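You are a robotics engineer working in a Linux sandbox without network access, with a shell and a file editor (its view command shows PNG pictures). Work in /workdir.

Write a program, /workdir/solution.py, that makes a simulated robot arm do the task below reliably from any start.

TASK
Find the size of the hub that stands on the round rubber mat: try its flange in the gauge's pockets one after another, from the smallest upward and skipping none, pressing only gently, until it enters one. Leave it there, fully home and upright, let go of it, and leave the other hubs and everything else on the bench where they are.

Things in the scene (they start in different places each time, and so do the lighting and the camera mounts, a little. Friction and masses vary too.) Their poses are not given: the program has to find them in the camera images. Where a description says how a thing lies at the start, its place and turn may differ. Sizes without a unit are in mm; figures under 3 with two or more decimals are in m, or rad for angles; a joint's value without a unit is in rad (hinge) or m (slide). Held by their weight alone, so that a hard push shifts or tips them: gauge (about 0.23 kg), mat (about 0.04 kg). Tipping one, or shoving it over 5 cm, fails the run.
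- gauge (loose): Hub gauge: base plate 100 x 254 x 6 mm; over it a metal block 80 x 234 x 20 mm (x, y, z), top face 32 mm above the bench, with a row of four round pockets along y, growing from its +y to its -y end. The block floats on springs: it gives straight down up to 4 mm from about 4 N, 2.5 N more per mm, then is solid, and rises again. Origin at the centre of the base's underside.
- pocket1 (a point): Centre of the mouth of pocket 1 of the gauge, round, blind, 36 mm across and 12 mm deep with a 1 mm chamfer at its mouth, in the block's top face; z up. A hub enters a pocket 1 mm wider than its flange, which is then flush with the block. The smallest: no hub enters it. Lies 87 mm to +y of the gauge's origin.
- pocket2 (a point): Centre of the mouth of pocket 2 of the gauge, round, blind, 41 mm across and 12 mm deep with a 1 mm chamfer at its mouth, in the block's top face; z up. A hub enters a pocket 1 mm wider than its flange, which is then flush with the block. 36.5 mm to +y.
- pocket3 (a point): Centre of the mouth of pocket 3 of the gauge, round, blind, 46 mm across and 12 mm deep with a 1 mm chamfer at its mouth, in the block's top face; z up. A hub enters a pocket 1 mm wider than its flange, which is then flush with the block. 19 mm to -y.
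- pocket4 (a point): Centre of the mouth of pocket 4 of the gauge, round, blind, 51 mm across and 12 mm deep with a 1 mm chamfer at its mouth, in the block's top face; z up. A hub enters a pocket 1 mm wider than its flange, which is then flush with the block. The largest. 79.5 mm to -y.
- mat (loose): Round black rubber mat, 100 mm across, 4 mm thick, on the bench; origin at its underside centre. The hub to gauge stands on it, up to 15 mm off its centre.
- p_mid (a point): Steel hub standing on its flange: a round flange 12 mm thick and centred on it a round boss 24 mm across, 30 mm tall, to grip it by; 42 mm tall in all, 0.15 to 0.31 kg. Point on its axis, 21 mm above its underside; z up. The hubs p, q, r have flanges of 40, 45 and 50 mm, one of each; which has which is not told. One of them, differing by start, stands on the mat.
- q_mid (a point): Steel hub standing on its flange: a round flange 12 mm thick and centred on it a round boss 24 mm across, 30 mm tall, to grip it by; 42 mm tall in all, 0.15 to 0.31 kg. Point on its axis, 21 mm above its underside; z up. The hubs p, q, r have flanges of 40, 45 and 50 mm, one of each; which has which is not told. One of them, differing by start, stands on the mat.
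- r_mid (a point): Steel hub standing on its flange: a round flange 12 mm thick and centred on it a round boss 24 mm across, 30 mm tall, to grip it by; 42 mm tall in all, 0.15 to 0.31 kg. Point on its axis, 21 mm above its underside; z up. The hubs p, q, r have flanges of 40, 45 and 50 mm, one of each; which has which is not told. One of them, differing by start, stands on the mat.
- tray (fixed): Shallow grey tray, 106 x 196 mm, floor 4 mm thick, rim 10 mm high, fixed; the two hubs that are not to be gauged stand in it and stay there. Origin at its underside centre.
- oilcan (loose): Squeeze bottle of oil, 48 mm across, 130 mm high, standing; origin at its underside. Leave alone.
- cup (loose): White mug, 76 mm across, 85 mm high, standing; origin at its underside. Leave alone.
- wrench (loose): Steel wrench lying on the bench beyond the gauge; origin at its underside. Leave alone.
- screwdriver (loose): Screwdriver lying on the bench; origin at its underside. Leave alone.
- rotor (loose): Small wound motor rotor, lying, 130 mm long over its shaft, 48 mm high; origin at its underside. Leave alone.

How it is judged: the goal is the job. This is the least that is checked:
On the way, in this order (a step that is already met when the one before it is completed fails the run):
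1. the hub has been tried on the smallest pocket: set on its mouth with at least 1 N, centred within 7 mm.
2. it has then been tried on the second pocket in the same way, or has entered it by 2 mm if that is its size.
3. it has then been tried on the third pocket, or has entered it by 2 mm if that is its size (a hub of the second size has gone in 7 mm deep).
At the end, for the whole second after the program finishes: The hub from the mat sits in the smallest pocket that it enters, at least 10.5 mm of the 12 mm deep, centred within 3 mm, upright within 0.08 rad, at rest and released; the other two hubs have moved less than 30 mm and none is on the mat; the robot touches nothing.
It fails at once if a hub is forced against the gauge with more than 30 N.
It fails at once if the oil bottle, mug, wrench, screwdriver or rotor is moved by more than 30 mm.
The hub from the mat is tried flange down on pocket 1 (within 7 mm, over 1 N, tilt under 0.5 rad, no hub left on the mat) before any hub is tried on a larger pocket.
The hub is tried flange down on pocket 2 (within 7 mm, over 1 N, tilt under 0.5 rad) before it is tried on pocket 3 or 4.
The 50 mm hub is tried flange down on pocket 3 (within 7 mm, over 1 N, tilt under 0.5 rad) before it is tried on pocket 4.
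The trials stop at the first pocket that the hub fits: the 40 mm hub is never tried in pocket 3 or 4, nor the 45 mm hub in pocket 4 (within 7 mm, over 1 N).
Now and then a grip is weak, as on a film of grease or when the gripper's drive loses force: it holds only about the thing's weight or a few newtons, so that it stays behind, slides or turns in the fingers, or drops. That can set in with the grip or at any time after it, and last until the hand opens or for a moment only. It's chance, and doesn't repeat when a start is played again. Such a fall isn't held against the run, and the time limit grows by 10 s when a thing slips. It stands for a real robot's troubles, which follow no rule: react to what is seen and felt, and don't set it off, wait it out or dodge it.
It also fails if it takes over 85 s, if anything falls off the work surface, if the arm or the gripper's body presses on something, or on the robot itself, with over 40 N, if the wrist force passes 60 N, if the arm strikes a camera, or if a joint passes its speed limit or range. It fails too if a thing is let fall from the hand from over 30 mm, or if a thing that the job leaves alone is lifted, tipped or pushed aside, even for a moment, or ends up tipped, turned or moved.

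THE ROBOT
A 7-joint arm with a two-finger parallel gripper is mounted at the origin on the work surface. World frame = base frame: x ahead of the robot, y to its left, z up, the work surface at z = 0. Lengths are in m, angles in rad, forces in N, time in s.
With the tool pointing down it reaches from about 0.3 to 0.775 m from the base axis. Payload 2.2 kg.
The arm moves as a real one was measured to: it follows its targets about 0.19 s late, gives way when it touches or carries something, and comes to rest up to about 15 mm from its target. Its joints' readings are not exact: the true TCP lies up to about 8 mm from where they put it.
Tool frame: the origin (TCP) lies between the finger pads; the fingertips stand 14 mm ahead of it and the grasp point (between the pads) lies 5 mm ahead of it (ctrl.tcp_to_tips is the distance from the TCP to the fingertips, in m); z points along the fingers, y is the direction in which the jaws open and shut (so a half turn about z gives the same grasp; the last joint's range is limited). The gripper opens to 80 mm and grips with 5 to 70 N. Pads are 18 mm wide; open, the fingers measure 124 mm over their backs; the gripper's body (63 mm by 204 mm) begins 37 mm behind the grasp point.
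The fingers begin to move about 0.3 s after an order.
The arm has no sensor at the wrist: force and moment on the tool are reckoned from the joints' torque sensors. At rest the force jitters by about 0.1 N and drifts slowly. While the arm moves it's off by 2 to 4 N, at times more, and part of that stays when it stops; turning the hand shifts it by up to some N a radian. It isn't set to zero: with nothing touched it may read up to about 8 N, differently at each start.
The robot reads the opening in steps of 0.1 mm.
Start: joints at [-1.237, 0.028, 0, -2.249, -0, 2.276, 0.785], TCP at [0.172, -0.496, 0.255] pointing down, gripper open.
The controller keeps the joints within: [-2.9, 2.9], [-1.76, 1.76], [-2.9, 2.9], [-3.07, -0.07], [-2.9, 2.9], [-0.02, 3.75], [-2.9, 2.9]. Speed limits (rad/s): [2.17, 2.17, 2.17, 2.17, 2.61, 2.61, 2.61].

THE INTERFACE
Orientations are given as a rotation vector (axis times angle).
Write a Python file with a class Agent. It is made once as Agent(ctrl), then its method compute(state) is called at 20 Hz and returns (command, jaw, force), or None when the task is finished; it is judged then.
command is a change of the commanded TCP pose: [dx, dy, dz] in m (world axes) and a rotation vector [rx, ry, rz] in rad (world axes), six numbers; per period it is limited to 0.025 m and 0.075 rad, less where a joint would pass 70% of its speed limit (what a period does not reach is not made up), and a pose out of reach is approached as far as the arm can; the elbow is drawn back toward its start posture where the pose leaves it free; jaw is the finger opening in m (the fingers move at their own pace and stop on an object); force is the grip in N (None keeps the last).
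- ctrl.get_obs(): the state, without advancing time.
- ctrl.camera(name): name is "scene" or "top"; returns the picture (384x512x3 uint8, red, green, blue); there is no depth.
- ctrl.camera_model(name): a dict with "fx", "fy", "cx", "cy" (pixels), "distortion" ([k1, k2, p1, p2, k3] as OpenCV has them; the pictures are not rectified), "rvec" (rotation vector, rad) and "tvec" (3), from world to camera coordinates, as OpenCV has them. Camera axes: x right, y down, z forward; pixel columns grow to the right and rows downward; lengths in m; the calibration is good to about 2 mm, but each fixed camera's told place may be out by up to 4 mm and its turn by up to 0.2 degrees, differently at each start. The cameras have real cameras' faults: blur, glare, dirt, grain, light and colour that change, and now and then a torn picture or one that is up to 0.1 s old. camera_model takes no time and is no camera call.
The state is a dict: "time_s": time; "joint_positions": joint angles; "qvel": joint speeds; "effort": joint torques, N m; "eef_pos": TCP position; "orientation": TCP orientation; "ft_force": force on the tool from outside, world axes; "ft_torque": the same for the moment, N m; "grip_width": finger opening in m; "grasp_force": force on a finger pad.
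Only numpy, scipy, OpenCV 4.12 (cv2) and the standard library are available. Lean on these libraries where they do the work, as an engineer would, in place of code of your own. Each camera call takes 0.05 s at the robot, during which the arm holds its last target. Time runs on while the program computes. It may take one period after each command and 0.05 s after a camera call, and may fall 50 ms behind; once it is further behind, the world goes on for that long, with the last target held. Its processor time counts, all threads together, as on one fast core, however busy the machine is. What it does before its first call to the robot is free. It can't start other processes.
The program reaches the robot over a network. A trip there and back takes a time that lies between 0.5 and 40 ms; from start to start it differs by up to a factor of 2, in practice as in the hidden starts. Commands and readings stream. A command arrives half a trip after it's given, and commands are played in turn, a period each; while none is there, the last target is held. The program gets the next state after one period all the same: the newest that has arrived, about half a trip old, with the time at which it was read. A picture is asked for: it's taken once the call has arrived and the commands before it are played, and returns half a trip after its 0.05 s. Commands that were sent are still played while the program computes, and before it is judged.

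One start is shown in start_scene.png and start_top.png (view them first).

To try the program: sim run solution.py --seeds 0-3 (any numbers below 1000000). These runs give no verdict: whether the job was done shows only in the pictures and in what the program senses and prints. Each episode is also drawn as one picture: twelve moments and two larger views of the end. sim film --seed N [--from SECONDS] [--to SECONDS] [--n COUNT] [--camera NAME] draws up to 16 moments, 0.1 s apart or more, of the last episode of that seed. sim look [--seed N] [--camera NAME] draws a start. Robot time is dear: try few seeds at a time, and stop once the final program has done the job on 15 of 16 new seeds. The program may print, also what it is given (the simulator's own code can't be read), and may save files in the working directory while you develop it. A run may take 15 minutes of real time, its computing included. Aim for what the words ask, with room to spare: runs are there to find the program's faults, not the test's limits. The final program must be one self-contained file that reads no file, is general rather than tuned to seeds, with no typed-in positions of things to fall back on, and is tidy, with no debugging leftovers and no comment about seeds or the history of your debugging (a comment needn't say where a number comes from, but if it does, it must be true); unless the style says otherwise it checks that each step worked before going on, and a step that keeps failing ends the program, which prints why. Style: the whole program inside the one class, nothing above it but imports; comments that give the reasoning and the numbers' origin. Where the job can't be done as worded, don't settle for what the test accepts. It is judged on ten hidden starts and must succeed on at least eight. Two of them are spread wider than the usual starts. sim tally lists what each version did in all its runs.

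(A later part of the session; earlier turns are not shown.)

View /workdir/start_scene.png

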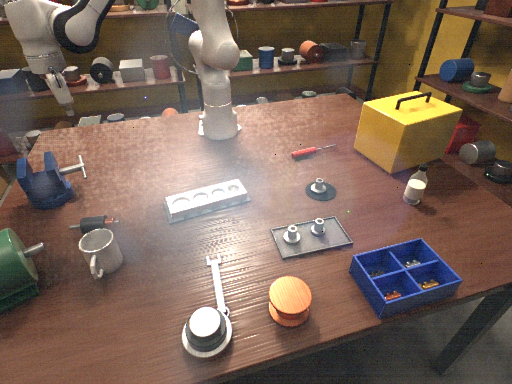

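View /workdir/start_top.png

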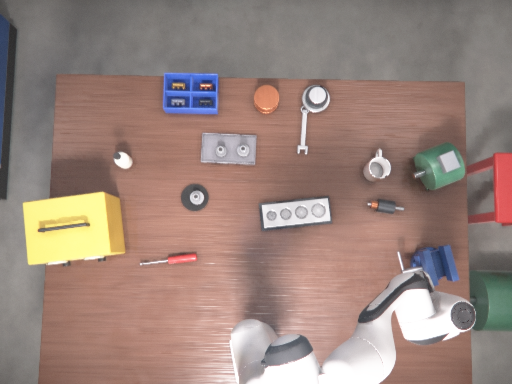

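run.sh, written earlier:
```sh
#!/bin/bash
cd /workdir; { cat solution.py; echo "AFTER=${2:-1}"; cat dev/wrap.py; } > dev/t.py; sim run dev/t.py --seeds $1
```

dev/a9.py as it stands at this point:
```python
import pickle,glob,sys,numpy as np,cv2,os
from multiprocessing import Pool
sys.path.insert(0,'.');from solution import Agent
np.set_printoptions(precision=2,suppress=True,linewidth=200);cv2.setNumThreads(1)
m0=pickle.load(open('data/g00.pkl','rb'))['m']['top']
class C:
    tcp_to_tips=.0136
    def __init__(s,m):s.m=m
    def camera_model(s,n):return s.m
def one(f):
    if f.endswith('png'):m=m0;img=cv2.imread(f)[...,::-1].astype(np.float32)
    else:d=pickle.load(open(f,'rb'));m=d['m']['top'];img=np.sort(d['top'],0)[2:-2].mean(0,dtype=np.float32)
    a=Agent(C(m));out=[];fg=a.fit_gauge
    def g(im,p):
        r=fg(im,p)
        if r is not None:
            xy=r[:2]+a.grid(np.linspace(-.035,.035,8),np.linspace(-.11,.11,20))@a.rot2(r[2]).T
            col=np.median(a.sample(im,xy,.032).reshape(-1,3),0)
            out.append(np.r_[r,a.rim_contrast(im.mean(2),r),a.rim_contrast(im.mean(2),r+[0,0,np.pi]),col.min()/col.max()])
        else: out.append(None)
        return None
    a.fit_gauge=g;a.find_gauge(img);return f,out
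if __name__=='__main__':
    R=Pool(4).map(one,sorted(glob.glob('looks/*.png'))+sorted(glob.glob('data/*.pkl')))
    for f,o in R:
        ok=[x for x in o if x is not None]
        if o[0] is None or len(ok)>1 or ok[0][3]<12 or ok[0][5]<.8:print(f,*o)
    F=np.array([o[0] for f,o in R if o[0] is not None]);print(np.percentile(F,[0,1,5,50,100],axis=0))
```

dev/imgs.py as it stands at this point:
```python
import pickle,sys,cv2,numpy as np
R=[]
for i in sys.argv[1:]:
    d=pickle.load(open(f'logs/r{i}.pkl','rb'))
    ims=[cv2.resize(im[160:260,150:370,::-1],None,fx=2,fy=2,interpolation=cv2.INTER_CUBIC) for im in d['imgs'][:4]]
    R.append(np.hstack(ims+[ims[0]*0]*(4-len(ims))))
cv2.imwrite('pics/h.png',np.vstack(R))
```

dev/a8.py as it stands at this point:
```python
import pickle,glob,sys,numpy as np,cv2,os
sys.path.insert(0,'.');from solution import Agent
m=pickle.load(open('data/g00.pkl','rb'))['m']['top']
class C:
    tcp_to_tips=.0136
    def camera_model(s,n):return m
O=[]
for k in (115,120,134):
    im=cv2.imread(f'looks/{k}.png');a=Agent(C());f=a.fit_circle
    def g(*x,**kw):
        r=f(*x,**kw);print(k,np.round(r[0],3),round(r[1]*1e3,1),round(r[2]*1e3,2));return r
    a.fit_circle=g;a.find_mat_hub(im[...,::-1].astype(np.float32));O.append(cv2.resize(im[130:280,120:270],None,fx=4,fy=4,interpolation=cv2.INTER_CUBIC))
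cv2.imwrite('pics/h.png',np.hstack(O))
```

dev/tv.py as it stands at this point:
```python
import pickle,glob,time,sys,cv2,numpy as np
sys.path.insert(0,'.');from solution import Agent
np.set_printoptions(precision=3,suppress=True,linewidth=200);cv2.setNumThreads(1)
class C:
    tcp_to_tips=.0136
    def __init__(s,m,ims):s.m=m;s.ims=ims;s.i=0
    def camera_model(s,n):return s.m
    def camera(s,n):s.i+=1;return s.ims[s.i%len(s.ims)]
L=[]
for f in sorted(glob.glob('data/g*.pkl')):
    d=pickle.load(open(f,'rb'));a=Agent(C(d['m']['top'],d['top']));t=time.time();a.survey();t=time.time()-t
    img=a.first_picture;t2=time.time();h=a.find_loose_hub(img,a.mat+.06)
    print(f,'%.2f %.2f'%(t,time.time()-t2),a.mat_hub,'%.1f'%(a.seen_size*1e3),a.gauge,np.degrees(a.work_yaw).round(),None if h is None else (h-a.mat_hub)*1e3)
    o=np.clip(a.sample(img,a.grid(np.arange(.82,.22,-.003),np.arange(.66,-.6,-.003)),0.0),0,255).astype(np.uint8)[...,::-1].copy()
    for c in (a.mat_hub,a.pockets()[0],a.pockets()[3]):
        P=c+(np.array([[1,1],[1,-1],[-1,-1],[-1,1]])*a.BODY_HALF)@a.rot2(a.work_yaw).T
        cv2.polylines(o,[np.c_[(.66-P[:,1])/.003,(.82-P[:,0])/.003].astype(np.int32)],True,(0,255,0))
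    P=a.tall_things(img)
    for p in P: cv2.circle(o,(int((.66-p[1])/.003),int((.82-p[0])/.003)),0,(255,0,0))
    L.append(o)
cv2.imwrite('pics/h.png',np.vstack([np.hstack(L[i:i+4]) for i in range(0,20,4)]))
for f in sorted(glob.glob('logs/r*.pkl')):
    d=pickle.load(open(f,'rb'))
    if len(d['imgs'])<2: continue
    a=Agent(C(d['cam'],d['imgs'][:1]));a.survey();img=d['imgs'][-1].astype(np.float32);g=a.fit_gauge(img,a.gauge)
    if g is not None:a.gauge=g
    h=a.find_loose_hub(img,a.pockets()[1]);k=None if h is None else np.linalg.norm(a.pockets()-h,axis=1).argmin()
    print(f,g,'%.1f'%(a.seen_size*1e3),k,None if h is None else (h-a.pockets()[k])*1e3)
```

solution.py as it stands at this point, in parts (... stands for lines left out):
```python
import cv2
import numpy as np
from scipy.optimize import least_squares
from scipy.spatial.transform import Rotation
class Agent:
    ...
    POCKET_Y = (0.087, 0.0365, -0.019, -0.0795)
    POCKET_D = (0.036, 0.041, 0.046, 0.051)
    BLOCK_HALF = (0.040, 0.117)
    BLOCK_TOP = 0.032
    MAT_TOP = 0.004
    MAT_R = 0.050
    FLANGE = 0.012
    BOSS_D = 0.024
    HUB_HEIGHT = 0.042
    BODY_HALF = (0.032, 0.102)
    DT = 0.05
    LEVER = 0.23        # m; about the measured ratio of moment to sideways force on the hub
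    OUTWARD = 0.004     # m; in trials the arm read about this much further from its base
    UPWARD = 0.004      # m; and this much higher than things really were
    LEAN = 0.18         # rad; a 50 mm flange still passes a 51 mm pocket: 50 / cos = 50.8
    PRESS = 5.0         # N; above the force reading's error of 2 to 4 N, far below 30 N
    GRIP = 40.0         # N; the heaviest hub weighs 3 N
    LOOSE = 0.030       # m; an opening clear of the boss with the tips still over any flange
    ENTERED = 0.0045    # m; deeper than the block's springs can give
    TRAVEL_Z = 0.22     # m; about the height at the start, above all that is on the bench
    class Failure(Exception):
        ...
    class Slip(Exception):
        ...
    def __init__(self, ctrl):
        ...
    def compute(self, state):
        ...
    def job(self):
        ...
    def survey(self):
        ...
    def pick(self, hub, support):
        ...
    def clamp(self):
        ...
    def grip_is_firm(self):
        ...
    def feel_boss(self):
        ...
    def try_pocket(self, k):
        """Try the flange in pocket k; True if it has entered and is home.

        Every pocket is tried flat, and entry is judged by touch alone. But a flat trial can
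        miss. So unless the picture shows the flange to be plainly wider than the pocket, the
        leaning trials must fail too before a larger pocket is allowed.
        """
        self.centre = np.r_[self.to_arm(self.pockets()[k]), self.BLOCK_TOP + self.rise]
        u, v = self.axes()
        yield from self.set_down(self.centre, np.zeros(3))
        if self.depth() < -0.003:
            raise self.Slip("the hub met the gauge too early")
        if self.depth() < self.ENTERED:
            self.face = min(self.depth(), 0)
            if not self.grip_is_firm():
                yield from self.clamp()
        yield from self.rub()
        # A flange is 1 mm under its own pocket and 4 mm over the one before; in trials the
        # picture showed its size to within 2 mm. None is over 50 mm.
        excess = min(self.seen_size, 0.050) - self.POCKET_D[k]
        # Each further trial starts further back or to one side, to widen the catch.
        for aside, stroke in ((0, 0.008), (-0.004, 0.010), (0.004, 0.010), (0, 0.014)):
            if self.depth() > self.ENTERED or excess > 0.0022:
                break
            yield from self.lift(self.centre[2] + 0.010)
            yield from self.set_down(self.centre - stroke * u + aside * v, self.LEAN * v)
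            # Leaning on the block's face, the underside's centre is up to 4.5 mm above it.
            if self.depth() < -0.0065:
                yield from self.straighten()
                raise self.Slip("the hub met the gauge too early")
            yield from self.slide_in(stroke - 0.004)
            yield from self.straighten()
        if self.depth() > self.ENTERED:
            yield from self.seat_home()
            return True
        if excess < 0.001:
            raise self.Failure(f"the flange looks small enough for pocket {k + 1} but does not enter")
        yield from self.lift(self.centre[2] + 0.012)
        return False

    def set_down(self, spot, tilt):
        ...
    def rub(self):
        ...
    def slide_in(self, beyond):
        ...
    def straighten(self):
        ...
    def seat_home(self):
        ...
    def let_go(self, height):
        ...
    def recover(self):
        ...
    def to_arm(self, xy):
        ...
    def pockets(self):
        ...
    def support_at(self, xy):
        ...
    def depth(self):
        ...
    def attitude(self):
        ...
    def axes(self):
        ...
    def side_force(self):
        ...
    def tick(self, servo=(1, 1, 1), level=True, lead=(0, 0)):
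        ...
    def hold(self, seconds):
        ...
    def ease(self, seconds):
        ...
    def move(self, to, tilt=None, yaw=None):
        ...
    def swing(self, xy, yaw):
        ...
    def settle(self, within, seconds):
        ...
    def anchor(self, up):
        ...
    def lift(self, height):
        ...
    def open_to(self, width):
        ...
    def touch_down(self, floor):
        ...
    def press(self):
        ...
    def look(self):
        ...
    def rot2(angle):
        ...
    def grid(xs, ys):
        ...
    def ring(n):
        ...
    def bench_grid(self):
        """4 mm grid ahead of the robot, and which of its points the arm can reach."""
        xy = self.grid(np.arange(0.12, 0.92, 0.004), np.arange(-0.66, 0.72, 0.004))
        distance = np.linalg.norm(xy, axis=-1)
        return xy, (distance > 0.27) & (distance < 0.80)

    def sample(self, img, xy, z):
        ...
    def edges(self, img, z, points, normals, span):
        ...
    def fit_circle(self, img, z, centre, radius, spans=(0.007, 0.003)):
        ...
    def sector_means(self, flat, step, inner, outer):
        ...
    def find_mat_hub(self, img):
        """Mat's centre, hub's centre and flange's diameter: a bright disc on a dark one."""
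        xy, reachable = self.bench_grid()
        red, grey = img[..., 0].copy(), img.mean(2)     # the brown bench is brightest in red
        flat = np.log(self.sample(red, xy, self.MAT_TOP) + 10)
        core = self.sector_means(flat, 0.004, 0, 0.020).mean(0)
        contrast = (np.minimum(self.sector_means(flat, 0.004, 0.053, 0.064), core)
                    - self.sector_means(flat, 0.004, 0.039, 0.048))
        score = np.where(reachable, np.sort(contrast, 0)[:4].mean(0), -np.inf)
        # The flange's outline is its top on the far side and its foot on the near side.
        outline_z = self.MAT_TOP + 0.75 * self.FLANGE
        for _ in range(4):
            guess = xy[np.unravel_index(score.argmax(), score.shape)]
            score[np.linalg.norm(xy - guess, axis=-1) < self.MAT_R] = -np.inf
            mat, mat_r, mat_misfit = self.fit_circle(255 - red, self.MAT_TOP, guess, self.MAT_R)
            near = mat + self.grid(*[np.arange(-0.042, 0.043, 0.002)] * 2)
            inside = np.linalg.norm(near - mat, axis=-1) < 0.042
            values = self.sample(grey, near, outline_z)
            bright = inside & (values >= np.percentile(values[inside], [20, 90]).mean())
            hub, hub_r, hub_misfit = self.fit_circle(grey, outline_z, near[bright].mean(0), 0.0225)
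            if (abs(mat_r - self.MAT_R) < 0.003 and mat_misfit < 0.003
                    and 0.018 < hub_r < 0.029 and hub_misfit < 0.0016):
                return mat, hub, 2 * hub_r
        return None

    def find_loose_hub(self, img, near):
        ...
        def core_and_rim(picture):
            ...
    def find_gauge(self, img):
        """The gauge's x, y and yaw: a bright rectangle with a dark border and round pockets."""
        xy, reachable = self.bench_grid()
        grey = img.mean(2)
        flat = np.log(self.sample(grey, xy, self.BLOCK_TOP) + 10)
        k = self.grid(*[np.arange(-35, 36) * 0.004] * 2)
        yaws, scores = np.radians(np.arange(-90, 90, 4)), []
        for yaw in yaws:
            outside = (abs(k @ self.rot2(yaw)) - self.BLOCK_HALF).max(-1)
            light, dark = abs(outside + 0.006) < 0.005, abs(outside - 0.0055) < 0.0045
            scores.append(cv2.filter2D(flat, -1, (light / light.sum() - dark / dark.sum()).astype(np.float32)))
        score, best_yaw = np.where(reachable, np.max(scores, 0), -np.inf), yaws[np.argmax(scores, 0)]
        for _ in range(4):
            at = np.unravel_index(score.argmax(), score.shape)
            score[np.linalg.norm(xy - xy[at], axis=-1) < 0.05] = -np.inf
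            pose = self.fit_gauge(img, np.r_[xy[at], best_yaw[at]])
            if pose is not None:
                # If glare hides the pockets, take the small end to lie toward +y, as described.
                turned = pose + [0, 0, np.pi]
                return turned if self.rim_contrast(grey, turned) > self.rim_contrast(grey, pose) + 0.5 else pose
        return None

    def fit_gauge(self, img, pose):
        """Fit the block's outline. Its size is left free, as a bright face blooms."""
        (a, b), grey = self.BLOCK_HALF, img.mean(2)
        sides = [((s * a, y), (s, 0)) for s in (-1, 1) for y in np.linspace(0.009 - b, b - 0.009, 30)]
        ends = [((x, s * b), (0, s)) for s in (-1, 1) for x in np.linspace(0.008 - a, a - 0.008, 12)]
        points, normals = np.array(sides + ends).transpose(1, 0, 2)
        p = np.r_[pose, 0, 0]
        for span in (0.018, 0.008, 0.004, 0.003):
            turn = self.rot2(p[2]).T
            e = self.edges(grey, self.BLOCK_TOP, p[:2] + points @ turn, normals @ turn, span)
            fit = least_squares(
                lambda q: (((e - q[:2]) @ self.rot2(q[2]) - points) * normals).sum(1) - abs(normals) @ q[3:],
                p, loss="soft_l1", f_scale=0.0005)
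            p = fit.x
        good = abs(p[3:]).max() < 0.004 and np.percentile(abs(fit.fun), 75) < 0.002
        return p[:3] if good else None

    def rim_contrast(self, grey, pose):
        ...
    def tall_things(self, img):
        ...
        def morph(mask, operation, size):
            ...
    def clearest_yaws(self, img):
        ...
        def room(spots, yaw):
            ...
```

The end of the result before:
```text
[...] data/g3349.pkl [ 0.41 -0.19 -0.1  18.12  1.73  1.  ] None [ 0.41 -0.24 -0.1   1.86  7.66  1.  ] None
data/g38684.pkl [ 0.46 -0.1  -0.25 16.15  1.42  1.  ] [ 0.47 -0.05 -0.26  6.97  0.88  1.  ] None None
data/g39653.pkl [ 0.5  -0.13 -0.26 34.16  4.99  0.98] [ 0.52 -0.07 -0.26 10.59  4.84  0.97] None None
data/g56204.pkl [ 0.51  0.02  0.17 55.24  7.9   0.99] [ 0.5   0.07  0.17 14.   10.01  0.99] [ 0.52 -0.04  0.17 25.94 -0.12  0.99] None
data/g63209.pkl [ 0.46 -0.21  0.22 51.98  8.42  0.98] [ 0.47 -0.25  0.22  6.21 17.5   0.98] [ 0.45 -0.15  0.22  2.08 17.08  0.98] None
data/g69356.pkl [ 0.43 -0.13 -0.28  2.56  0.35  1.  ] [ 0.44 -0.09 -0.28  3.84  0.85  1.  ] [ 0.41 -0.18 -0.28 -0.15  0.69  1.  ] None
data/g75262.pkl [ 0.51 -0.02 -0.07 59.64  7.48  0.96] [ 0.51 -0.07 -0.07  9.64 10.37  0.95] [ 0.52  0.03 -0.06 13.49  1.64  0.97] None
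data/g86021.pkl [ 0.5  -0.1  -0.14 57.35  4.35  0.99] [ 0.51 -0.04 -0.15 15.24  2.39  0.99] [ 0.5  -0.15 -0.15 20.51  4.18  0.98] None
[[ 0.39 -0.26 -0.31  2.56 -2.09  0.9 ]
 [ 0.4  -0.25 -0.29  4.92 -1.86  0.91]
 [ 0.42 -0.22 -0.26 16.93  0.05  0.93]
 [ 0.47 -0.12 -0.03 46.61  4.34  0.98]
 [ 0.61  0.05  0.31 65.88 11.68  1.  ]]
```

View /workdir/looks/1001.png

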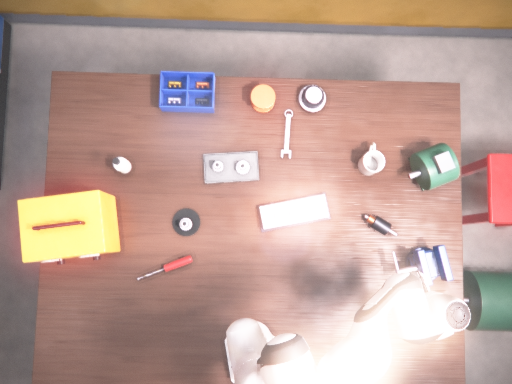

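```bash
cd /workdir; python3 - <<'E'
s=open('solution.py').read()
def R(a,b):
    global s
    assert s.count(a)==1,a
    s=s.replace(a,b)
R('''        good = abs(p[3:]).max() < 0.004 and np.percentile(abs(fit.fun), 75) < 0.002
        return p[:3] if good else None
''','''        # It is the block only if it is grey or white and all four sides are edges: straight,
        # and darker outside than the face is.
        face = np.median(self.sample(img, p[:2] + self.grid(*np.linspace((-a, -b), (a, b), 14).T[:, 1:-1]) @ turn,
                                     self.BLOCK_TOP), (0, 1))
        outside = self.sample(grey, (e + 0.004 * normals @ turn)[None], self.BLOCK_TOP)[0]
        each_side = [normals @ n > 0.5 for n in self.ring(4)]
        misfit = max(np.median(abs(fit.fun[side])) for side in each_side)
        contrast = face.mean() - max(np.percentile(outside[side], 75) for side in each_side)
        self.dbg = np.r_[p[3:] * 1e3, misfit * 1e3, contrast, face.min() / face.max()]
        return p[:3]
''')
open('dev/s2.py','w').write(s)
t=open('dev/a9.py').read().replace("from solution","from s2")
t=t.replace("np.r_[r,a.rim_contrast(im.mean(2),r),a.rim_contrast(im.mean(2),r+[0,0,np.pi]),col.min()/col.max()]","np.r_[r,a.dbg]")
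t=t[:t.index("    for f,o in R:")]+'''    F=np.array([o[0] for f,o in R]);print(np.percentile(F,[0,1,3,50,97,99,100],axis=0))
    for f,o in R:
        if o[0][6]<35 or o[0][5]>1.2 or abs(o[0][3:5]).max()>3:print(f,o[0])
    print('others')
    for f,o in R:
        for x in o[1:]:
            if np.linalg.norm(x[:2]-o[0][:2])>.004 and x[6]>10 and x[7]>.85 and abs(x[3:5]).max()<8 and x[5]<2:print(f,x)
'''
open('dev/a9.py','w').write(t)
E
OMP_NUM_THREADS=1 python3 dev/a9.py; python3 -c "
import cv2,numpy as np
cv2.imwrite('pics/h.png',np.hstack([cv2.resize(cv2.imread(f'looks/{k}.png')[175:255,240:380],None,fx=4,fy=4,interpolation=cv2.INTER_NEAREST) for k in (1001,239,168)]))"
```

View /workdir/pics/h.png

```text
[[  0.39  -0.26  -0.31  -1.07  -2.81   0.16   2.04   0.66]
 [  0.4   -0.25  -0.29  -1.03  -2.63   0.25  32.29   0.91]
 [  0.41  -0.23  -0.27  -0.86  -2.28   0.33  68.43   0.92]
 [  0.47  -0.12  -0.02   0.33  -0.     0.61 122.28   0.98]
 [  0.56   0.04   0.28   2.5    2.19   1.   144.95   1.  ]
 [  0.59   0.05   0.3    2.82   2.6    1.2  147.28   1.  ]
 [  0.61   0.62   0.31   2.83   2.69   2.09 149.33   1.  ]]
looks/1001.png [0.5  0.62 0.13 2.82 0.89 2.09 2.04 0.66]
looks/239.png [ 0.48 -0.12 -0.06  2.83  2.27  0.99 33.6   1.  ]
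data/g38684.pkl [ 0.46 -0.1  -0.25  2.71  1.77  1.22 97.55  1.  ]
data/g69356.pkl [ 0.43 -0.13 -0.28  2.83  2.15  0.71 30.32  1.  ]
others
looks/185.png [ 0.47 -0.1  -0.08  0.57  0.99  1.01 21.98  0.93]
```

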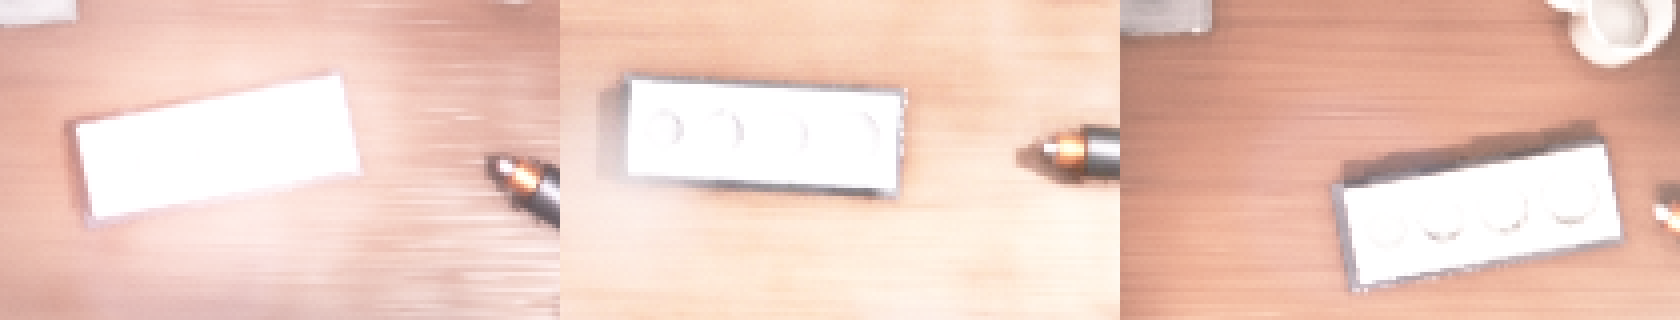

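```bash
cd /workdir; python3 - <<'E'
s=open('dev/s2.py').read()
def R(a,b):
    global s
    assert s.count(a)==1,a
    s=s.replace(a,b)
R('''        flat = np.log(self.sample(grey, xy, self.BLOCK_TOP) + 10)
''','''        # In each pixel's weakest colour, metal stays bright while yellow paint goes dark.
        flat = np.log(self.sample(img.min(2), xy, self.BLOCK_TOP) + 10)
''')
R('''        for _ in range(4):
            at = np.unravel''','''        for _ in range(10):
            at = np.unravel''')
R('''        face = np.median(self.sample(img, p[:2] + self.grid(*np.linspace((-a, -b), (a, b), 14).T[:, 1:-1]) @ turn,
                                     self.BLOCK_TOP), (0, 1))
''','''        on_face = p[:2] + self.grid(*np.linspace((-a, -b), (a, b), 14).T[:, 1:-1]) @ turn
        face = np.median(self.sample(img, on_face, self.BLOCK_TOP), (0, 1))
''')
open('dev/s2.py','w').write(s)
R('''        self.dbg = np.r_[p[3:] * 1e3, misfit * 1e3, contrast, face.min() / face.max()]
        return p[:3]
''','''        if face.min() > 0.8 * face.max() and abs(p[3:]).max() < 0.006 and misfit < 0.002 and contrast > 8:
            return p[:3]
        return None
''')
open('solution.py','w').write(s)
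E
sed -i 's/x\[6\]>10/x[6]>8/; s/x\[7\]>.85/x[7]>.8/; s/max()<8/max()<6/' dev/a9.py; OMP_NUM_THREADS=1 python3 dev/a9.py
cat > dev/a10.py <<'E'
import pickle,glob,sys,numpy as np,cv2
from multiprocessing import Pool
sys.path.insert(0,'.');from solution import Agent
cv2.setNumThreads(1)
m=pickle.load(open('data/g00.pkl','rb'))['m']['top']
class C:
    tcp_to_tips=.0136
    def __init__(s,im):s.im=im
    def camera_model(s,n):return m
    def camera(s,n):return s.im
def one(f):
    a=Agent(C(cv2.imread(f)[...,::-1].copy()))
    try:a.survey()
    except a.Failure as e: print(f,e);return
    return np.r_[a.mat_hub,np.linalg.norm(a.mat_hub-a.mat),a.seen_size,a.gauge]
R=np.array([r for r in Pool(4).map(one,sorted(glob.glob('looks/*.png'))) if r is not None]);np.set_printoptions(precision=3,suppress=True)
print(len(R),R.min(0),R.max(0));S=R[:,3]*1e3
for c in(40,45,50):k=S[abs(S-c)<2.5];print(len(k),k.min(),k.max())
E
OMP_NUM_THREADS=1 python3 dev/a10.py
```

```text
[[  0.39  -0.26  -1.45  -1.07  -2.81   0.16   1.74   0.68]
 [  0.4   -0.25  -0.3   -1.03  -2.63   0.25  32.29   0.91]
 [  0.41  -0.23  -0.28  -0.96  -2.28   0.33  68.43   0.92]
 [  0.47  -0.12  -0.04   0.33  -0.04   0.61 122.28   0.98]
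 [  0.56   0.04   0.28   2.36   2.19   1.   144.95   1.  ]
 [  0.59   0.05   0.3    2.76   2.6    1.2  147.28   1.  ]
 [  0.61   0.58   0.31   2.83   2.69   2.01 149.33   1.  ]]
looks/1001.png [ 0.43  0.58 -1.45 -1.   -1.23  2.01  1.74  0.68]
looks/239.png [ 0.48 -0.12 -0.06  2.83  2.27  0.99 33.6   1.  ]
data/g38684.pkl [ 0.46 -0.1  -0.25  2.71  1.77  1.22 97.55  1.  ]
data/g69356.pkl [ 0.43 -0.13 -0.28  2.83  2.15  0.71 30.32  1.  ]
others
looks/1001.png [ 0.47 -0.13  0.19  2.99  2.98  0.04 11.55  1.  ]
looks/111.png [ 0.15 -0.55 -1.42  1.71  0.28  1.93 34.03  0.94]
looks/122.png [ 0.12 -0.58 -1.5  -1.35 -1.56  1.85 15.74  0.94]
looks/132.png [ 0.67  0.28  0.08  2.74  1.58  1.89 13.11  0.94]
looks/143.png [ 0.16 -0.59 -1.33  2.59  2.84  0.53 17.35  0.99]
looks/167.png [ 0.14 -0.56 -1.36  2.62  2.77  0.56  8.67  0.99]
looks/185.png [ 0.47 -0.1  -0.08  0.57  0.99  1.01 21.98  0.93]
looks/193.png [ 0.14 -0.54 -1.42  2.31 -2.99  1.03  8.71  0.99]
looks/214.png [ 0.13 -0.56 -1.35  2.39  2.45  0.99 27.36  1.  ]
looks/220.png [ 0.17 -0.56 -1.36  2.27 -2.95  0.9  39.86  0.97]
looks/228.png [ 0.16 -0.57 -1.35  1.69  2.79  1.52 27.54  0.97]
looks/237.png [ 0.14 -0.57 -1.37  2.13  2.9   1.71 20.35  0.99]
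data/g17254.pkl [ 0.15 -0.54 -1.41  1.9   2.76  1.48  9.85  0.98]
data/g28626.pkl [ 0.15 -0.55 -1.38  1.15  2.74  1.89  8.1   0.98]
data/g4644.pkl [ 0.15 -0.55 -1.34  1.93  0.35  1.5  13.38  0.98]
looks/183.png no hub is to be seen on a mat
140 [ 0.374  0.088  0.     0.038  0.389 -0.259 -0.307] [0.583 0.408 0.014 0.052 0.607 0.051 0.31 ]
49 38.270788770360994 40.77582577401141
45 43.62759984209389 46.631021868690404
46 48.76786274280731 51.95028171925238
```

```bash
cd /workdir; cp solution.py dev/s_old.py; python3 - <<'E'
s=open('solution.py').read()
def R(a,b):
    global s
    assert s.count(a)==1,a
    s=s.replace(a,b)
R("(a, b), grey = self.BLOCK_HALF, img.mean(2)","(a, b), pale = self.BLOCK_HALF, img.min(2)")
R("e = self.edges(grey, self.BLOCK_TOP,","e = self.edges(pale, self.BLOCK_TOP,")
R("outside = self.sample(grey, (e","outside = self.sample(pale, (e")
R("contrast = face.mean() -","contrast = face.min() -")
R('''        """4 mm grid ahead of the robot, and which of its points the arm can reach."""''','''        """4 mm grid ahead of the robot, and which points are in reach and not under the hand."""''')
R("return xy, (distance > 0.27) & (distance < 0.80)","return xy, (distance > 0.27) & (distance < 0.80) & (np.linalg.norm(xy - self.pos[:2], axis=-1) > 0.15)")
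open('solution.py','w').write(s)
E
sed -i 's/^    try:a.survey()/    a.pos=np.array([.17,-.5,.2])\n    try:a.survey()/' dev/a10.py; OMP_NUM_THREADS=1 python3 dev/a10.py
sed -i 's/(115,120,134)/(183,)/; s/f=a.fit_circle/a.pos=np.array([.17,-.5,.2]);f=a.fit_circle/' dev/a8.py; python3 dev/a8.py
python3 - <<'E'
import sys,glob,pickle,numpy as np
sys.path[:0]=['.','dev'];import solution,s_old
class C:
    tcp_to_tips=.0136
    def __init__(s,m):s.m=m
    def camera_model(s,n):return s.m
D=[]
for f in sorted(glob.glob('data/*.pkl')):
    d=pickle.load(open(f,'rb'));img=np.sort(d['top'],0)[2:-2].mean(0,dtype=np.float32);o=[]
    for M in(solution,s_old):
        a=M.Agent(C(d['m']['top']));a.pos=np.array([.17,-.5,.2]);o.append(a.find_gauge(img))
    D.append((o[0]-o[1])*1e3)
print(np.abs(D).max(0),np.mean(D,0))
E
```

View /workdir/pics/h.png

```text
looks/183.png no hub is to be seen on a mat
140 [ 0.374  0.088  0.     0.038  0.389 -0.259 -0.307] [0.583 0.408 0.014 0.052 0.607 0.051 0.311]
49 38.270788770360994 40.77582577401141
45 43.62759984209389 46.631021868690404
46 48.76786274280731 51.95028171925238
183 [0.451 0.372] 49.4 0.65
183 [0.463 0.37 ] 21.0 2.12
183 [0.474 0.049] 47.2 3.05
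183 [0.474 0.052] 24.8 2.97
183 [ 0.292 -0.662] 49.9 3.69
183 [ 0.287 -0.651] 20.5 2.58
183 [0.627 0.488] 46.3 3.66
183 [0.628 0.494] 25.1 1.08
[0.07119644 0.16175872 0.90010217] [ 0.01750956 -0.01298519  0.03533138]
```

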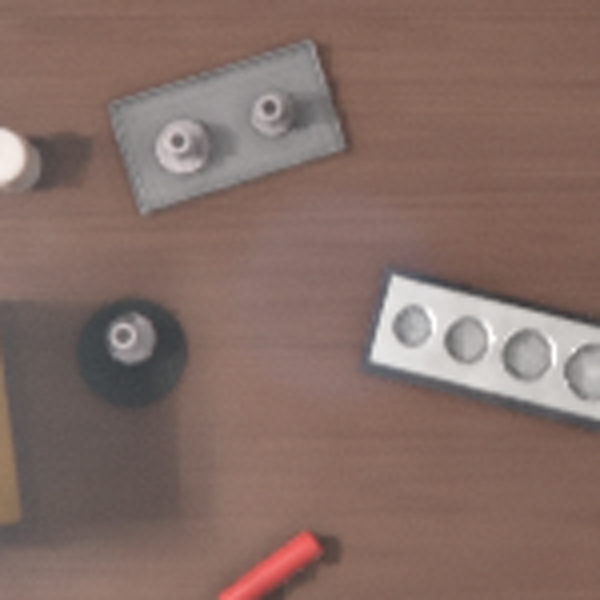

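```bash
cd /workdir; python3 - <<'E'
s=open('solution.py').read()
def R(a,b):
    global s
    assert s.count(a)==1,a
    s=s.replace(a,b)
R('''            hub, hub_r, hub_misfit = self.fit_circle(grey, outline_z, near[bright].mean(0), 0.0225)
''','''            hub = near[bright].mean(0)
            # Capped at the hub's usual brightness, a gleaming boss cannot pass for the flange.
            cap = np.percentile(values[np.linalg.norm(near - hub, axis=-1) < 0.018], 60)
            hub, hub_r, hub_misfit = self.fit_circle(np.minimum(grey, cap), outline_z, hub, 0.0225)
''')
R("mat_misfit < 0.003","mat_misfit < 0.0025")
open('solution.py','w').write(s)
E
OMP_NUM_THREADS=1 python3 dev/a10.py; python3 dev/a8.py | head -2; sed -i "s/t=time.time();a.survey()/a.pos=np.array([.17,-.5,.2]);t=time.time();a.survey()/; /^for f in sorted(glob.glob('logs/,\$d" dev/tv.py; python3 dev/tv.py | cut -c1-120
```

```text
141 [ 0.374  0.088  0.     0.039  0.389 -0.259 -0.307] [0.583 0.408 0.014 0.052 0.607 0.051 0.311]
49 38.64237243338642 40.755680996920496
46 43.12153294162854 46.62249678655074
46 48.96813631195266 51.95028171925238
183 [0.451 0.372] 49.4 0.65
183 [0.463 0.371] 21.6 1.24
data/g00.pkl 1.65 0.21 [0.45  0.288] 49.7 [ 0.412 -0.155 -0.292] 75.0 [ 0.253 -0.576]
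data/g01.pkl 1.61 0.19 [0.423 0.349] 45.1 [ 0.427 -0.036  0.048] 95.0 [-1.355 -0.681]
data/g02.pkl 1.65 0.19 [0.456 0.217] 40.7 [ 0.422 -0.193 -0.245] 75.0 [-0.094 -0.013]
data/g03.pkl 1.71 0.18 [0.406 0.346] 40.5 [0.428 0.045 0.271] 105.0 [ 0.581 -0.364]
data/g15243.pkl 1.58 0.22 [0.536 0.227] 45.6 [ 0.556 -0.128 -0.163] 80.0 [-0.892  0.056]
data/g17254.pkl 1.56 0.19 [0.444 0.302] 50.0 [ 0.455 -0.035 -0.262] 75.0 [-0.303 -0.112]
data/g19243.pkl 1.62 0.18 [0.462 0.375] 51.8 [ 0.457 -0.05   0.166] 100.0 [-0.097 -0.61 ]
data/g25751.pkl 1.60 0.21 [0.468 0.231] 50.7 [ 0.498 -0.12  -0.212] 80.0 [ 0.384 -0.351]
data/g28626.pkl 1.68 0.22 [0.488 0.315] 45.1 [ 0.483  0.039 -0.194] 80.0 [-0.461  0.098]
data/g30993.pkl 1.65 0.18 [0.425 0.234] 45.5 [ 0.474 -0.155 -0.079] 85.0 [ 0.81  -0.497]
data/g31649.pkl 1.60 0.22 [0.461 0.182] 50.7 [ 0.516 -0.119 -0.131] 80.0 [ 0.029 -0.563]
data/g3349.pkl 1.62 0.23 [0.425 0.113] 45.4 [ 0.411 -0.19  -0.096] 85.0 [-0.198  0.342]
data/g38684.pkl 1.80 0.29 [0.525 0.254] 51.2 [ 0.461 -0.098 -0.252] 75.0 [0.479 0.019]
data/g39653.pkl 2.19 0.28 [0.491 0.211] 39.8 [ 0.501 -0.126 -0.259] 75.0 [0.838 0.384]
data/g4644.pkl 2.24 0.29 [0.483 0.286] 50.7 [ 0.481  0.005 -0.274] 75.0 [-0.669  0.194]
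data/g56204.pkl 2.28 0.27 [0.555 0.305] 45.0 [0.509 0.016 0.171] 100.0 [-0.317 -0.163]
data/g63209.pkl 2.21 0.29 [0.453 0.181] 44.9 [ 0.461 -0.206  0.218] 105.0 [-0.342  0.253]
data/g69356.pkl 2.22 0.27 [0.418 0.265] 40.3 [ 0.427 -0.135 -0.281] 75.0 [-0.189 -0.119]
data/g75262.pkl 2.22 0.20 [0.568 0.384] 45.7 [ 0.514 -0.023 -0.069] 65.0 [0.119 0.362]
data/g86021.pkl 2.18 0.28 [0.448 0.273] 50.5 [ 0.503 -0.102 -0.143] 80.0 [ 0.408 -0.844]
```

```bash
cd /workdir; sed -i 's/excess > 0.0022/excess > 0.0017/; s/hub_misfit < 0.0016/hub_misfit < 0.0018/' solution.py; ./run.sh 183,1001 2>&1 | grep -v -e printed -e ' done ' -e '^    id'
```

```text
seed 183: ran (48.53 s, 2.81 s of it while the program computed)
  peaks (forces smoothed over 0.04 s; joint_speed as a share of its limit): {'wrist_N': 4.76, 'joint_speed': 0.43}
    size 43.7 yaw 75 25 [0.47 0.37] [ 0.46  0.03 -0.25]
    8.8 >feel_b -4.3 [0. 0.] 4.0 32.5
    12.0 >feel_b 0.8 [0. 0.] 4.0 25.3
    15.6 >pick None [-1.94  2.96] 4.8411 23.2
    23.5 >rub None [ 0.59  1.44 -1.68]
    29.1 >rub None [ 0.3   1.23 -1.4 ]
    34.6 >rub None [ 0.95  0.64 -1.86]
    38.7 >slide_ None [-2.46 -1.58 -4.87]
    41.7 >seat_h None [ -2.43  -0.46 -13.14]
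    The hub is home in pocket 3: its flange is 45 mm.
    gauge moved [-0.61  1.18 -0.74  1.21] hub-pocket (3, array([-0.96,  0.22]))
seed 1001: ran (38.91 s, 2.23 s of it while the program computed)
  peaks (forces smoothed over 0.04 s; joint_speed as a share of its limit): {'wrist_N': 7.64, 'joint_speed': 0.42}
    size 46.1 yaw 100 50 [0.4  0.24] [ 0.45 -0.14  0.21]
    8.7 >feel_b -1.3 [0. 0.] 4.0 26.1
    11.5 >feel_b 3.7 [0. 0.] 4.0 30.9
    14.9 >pick None [0.1  3.43] 3.7725 23.2
    22.5 >rub None [ 1.08  0.82 -1.06]
    27.8 >rub None [ 0.07  0.37 -0.83]
    31.4 >rub None [ 0.74 -1.33 -8.02]
    32.3 >seat_h None [  0.54  -1.35 -12.1 ]
    The hub is home in pocket 3: its flange is 45 mm.
    gauge moved [-0.1   0.03  0.16  0.08] hub-pocket None
seed 183 drawn, picture: /workdir/pics/film_77_183.png
seed 1001 drawn, picture: /workdir/pics/film_77_1001.png
2 run
```

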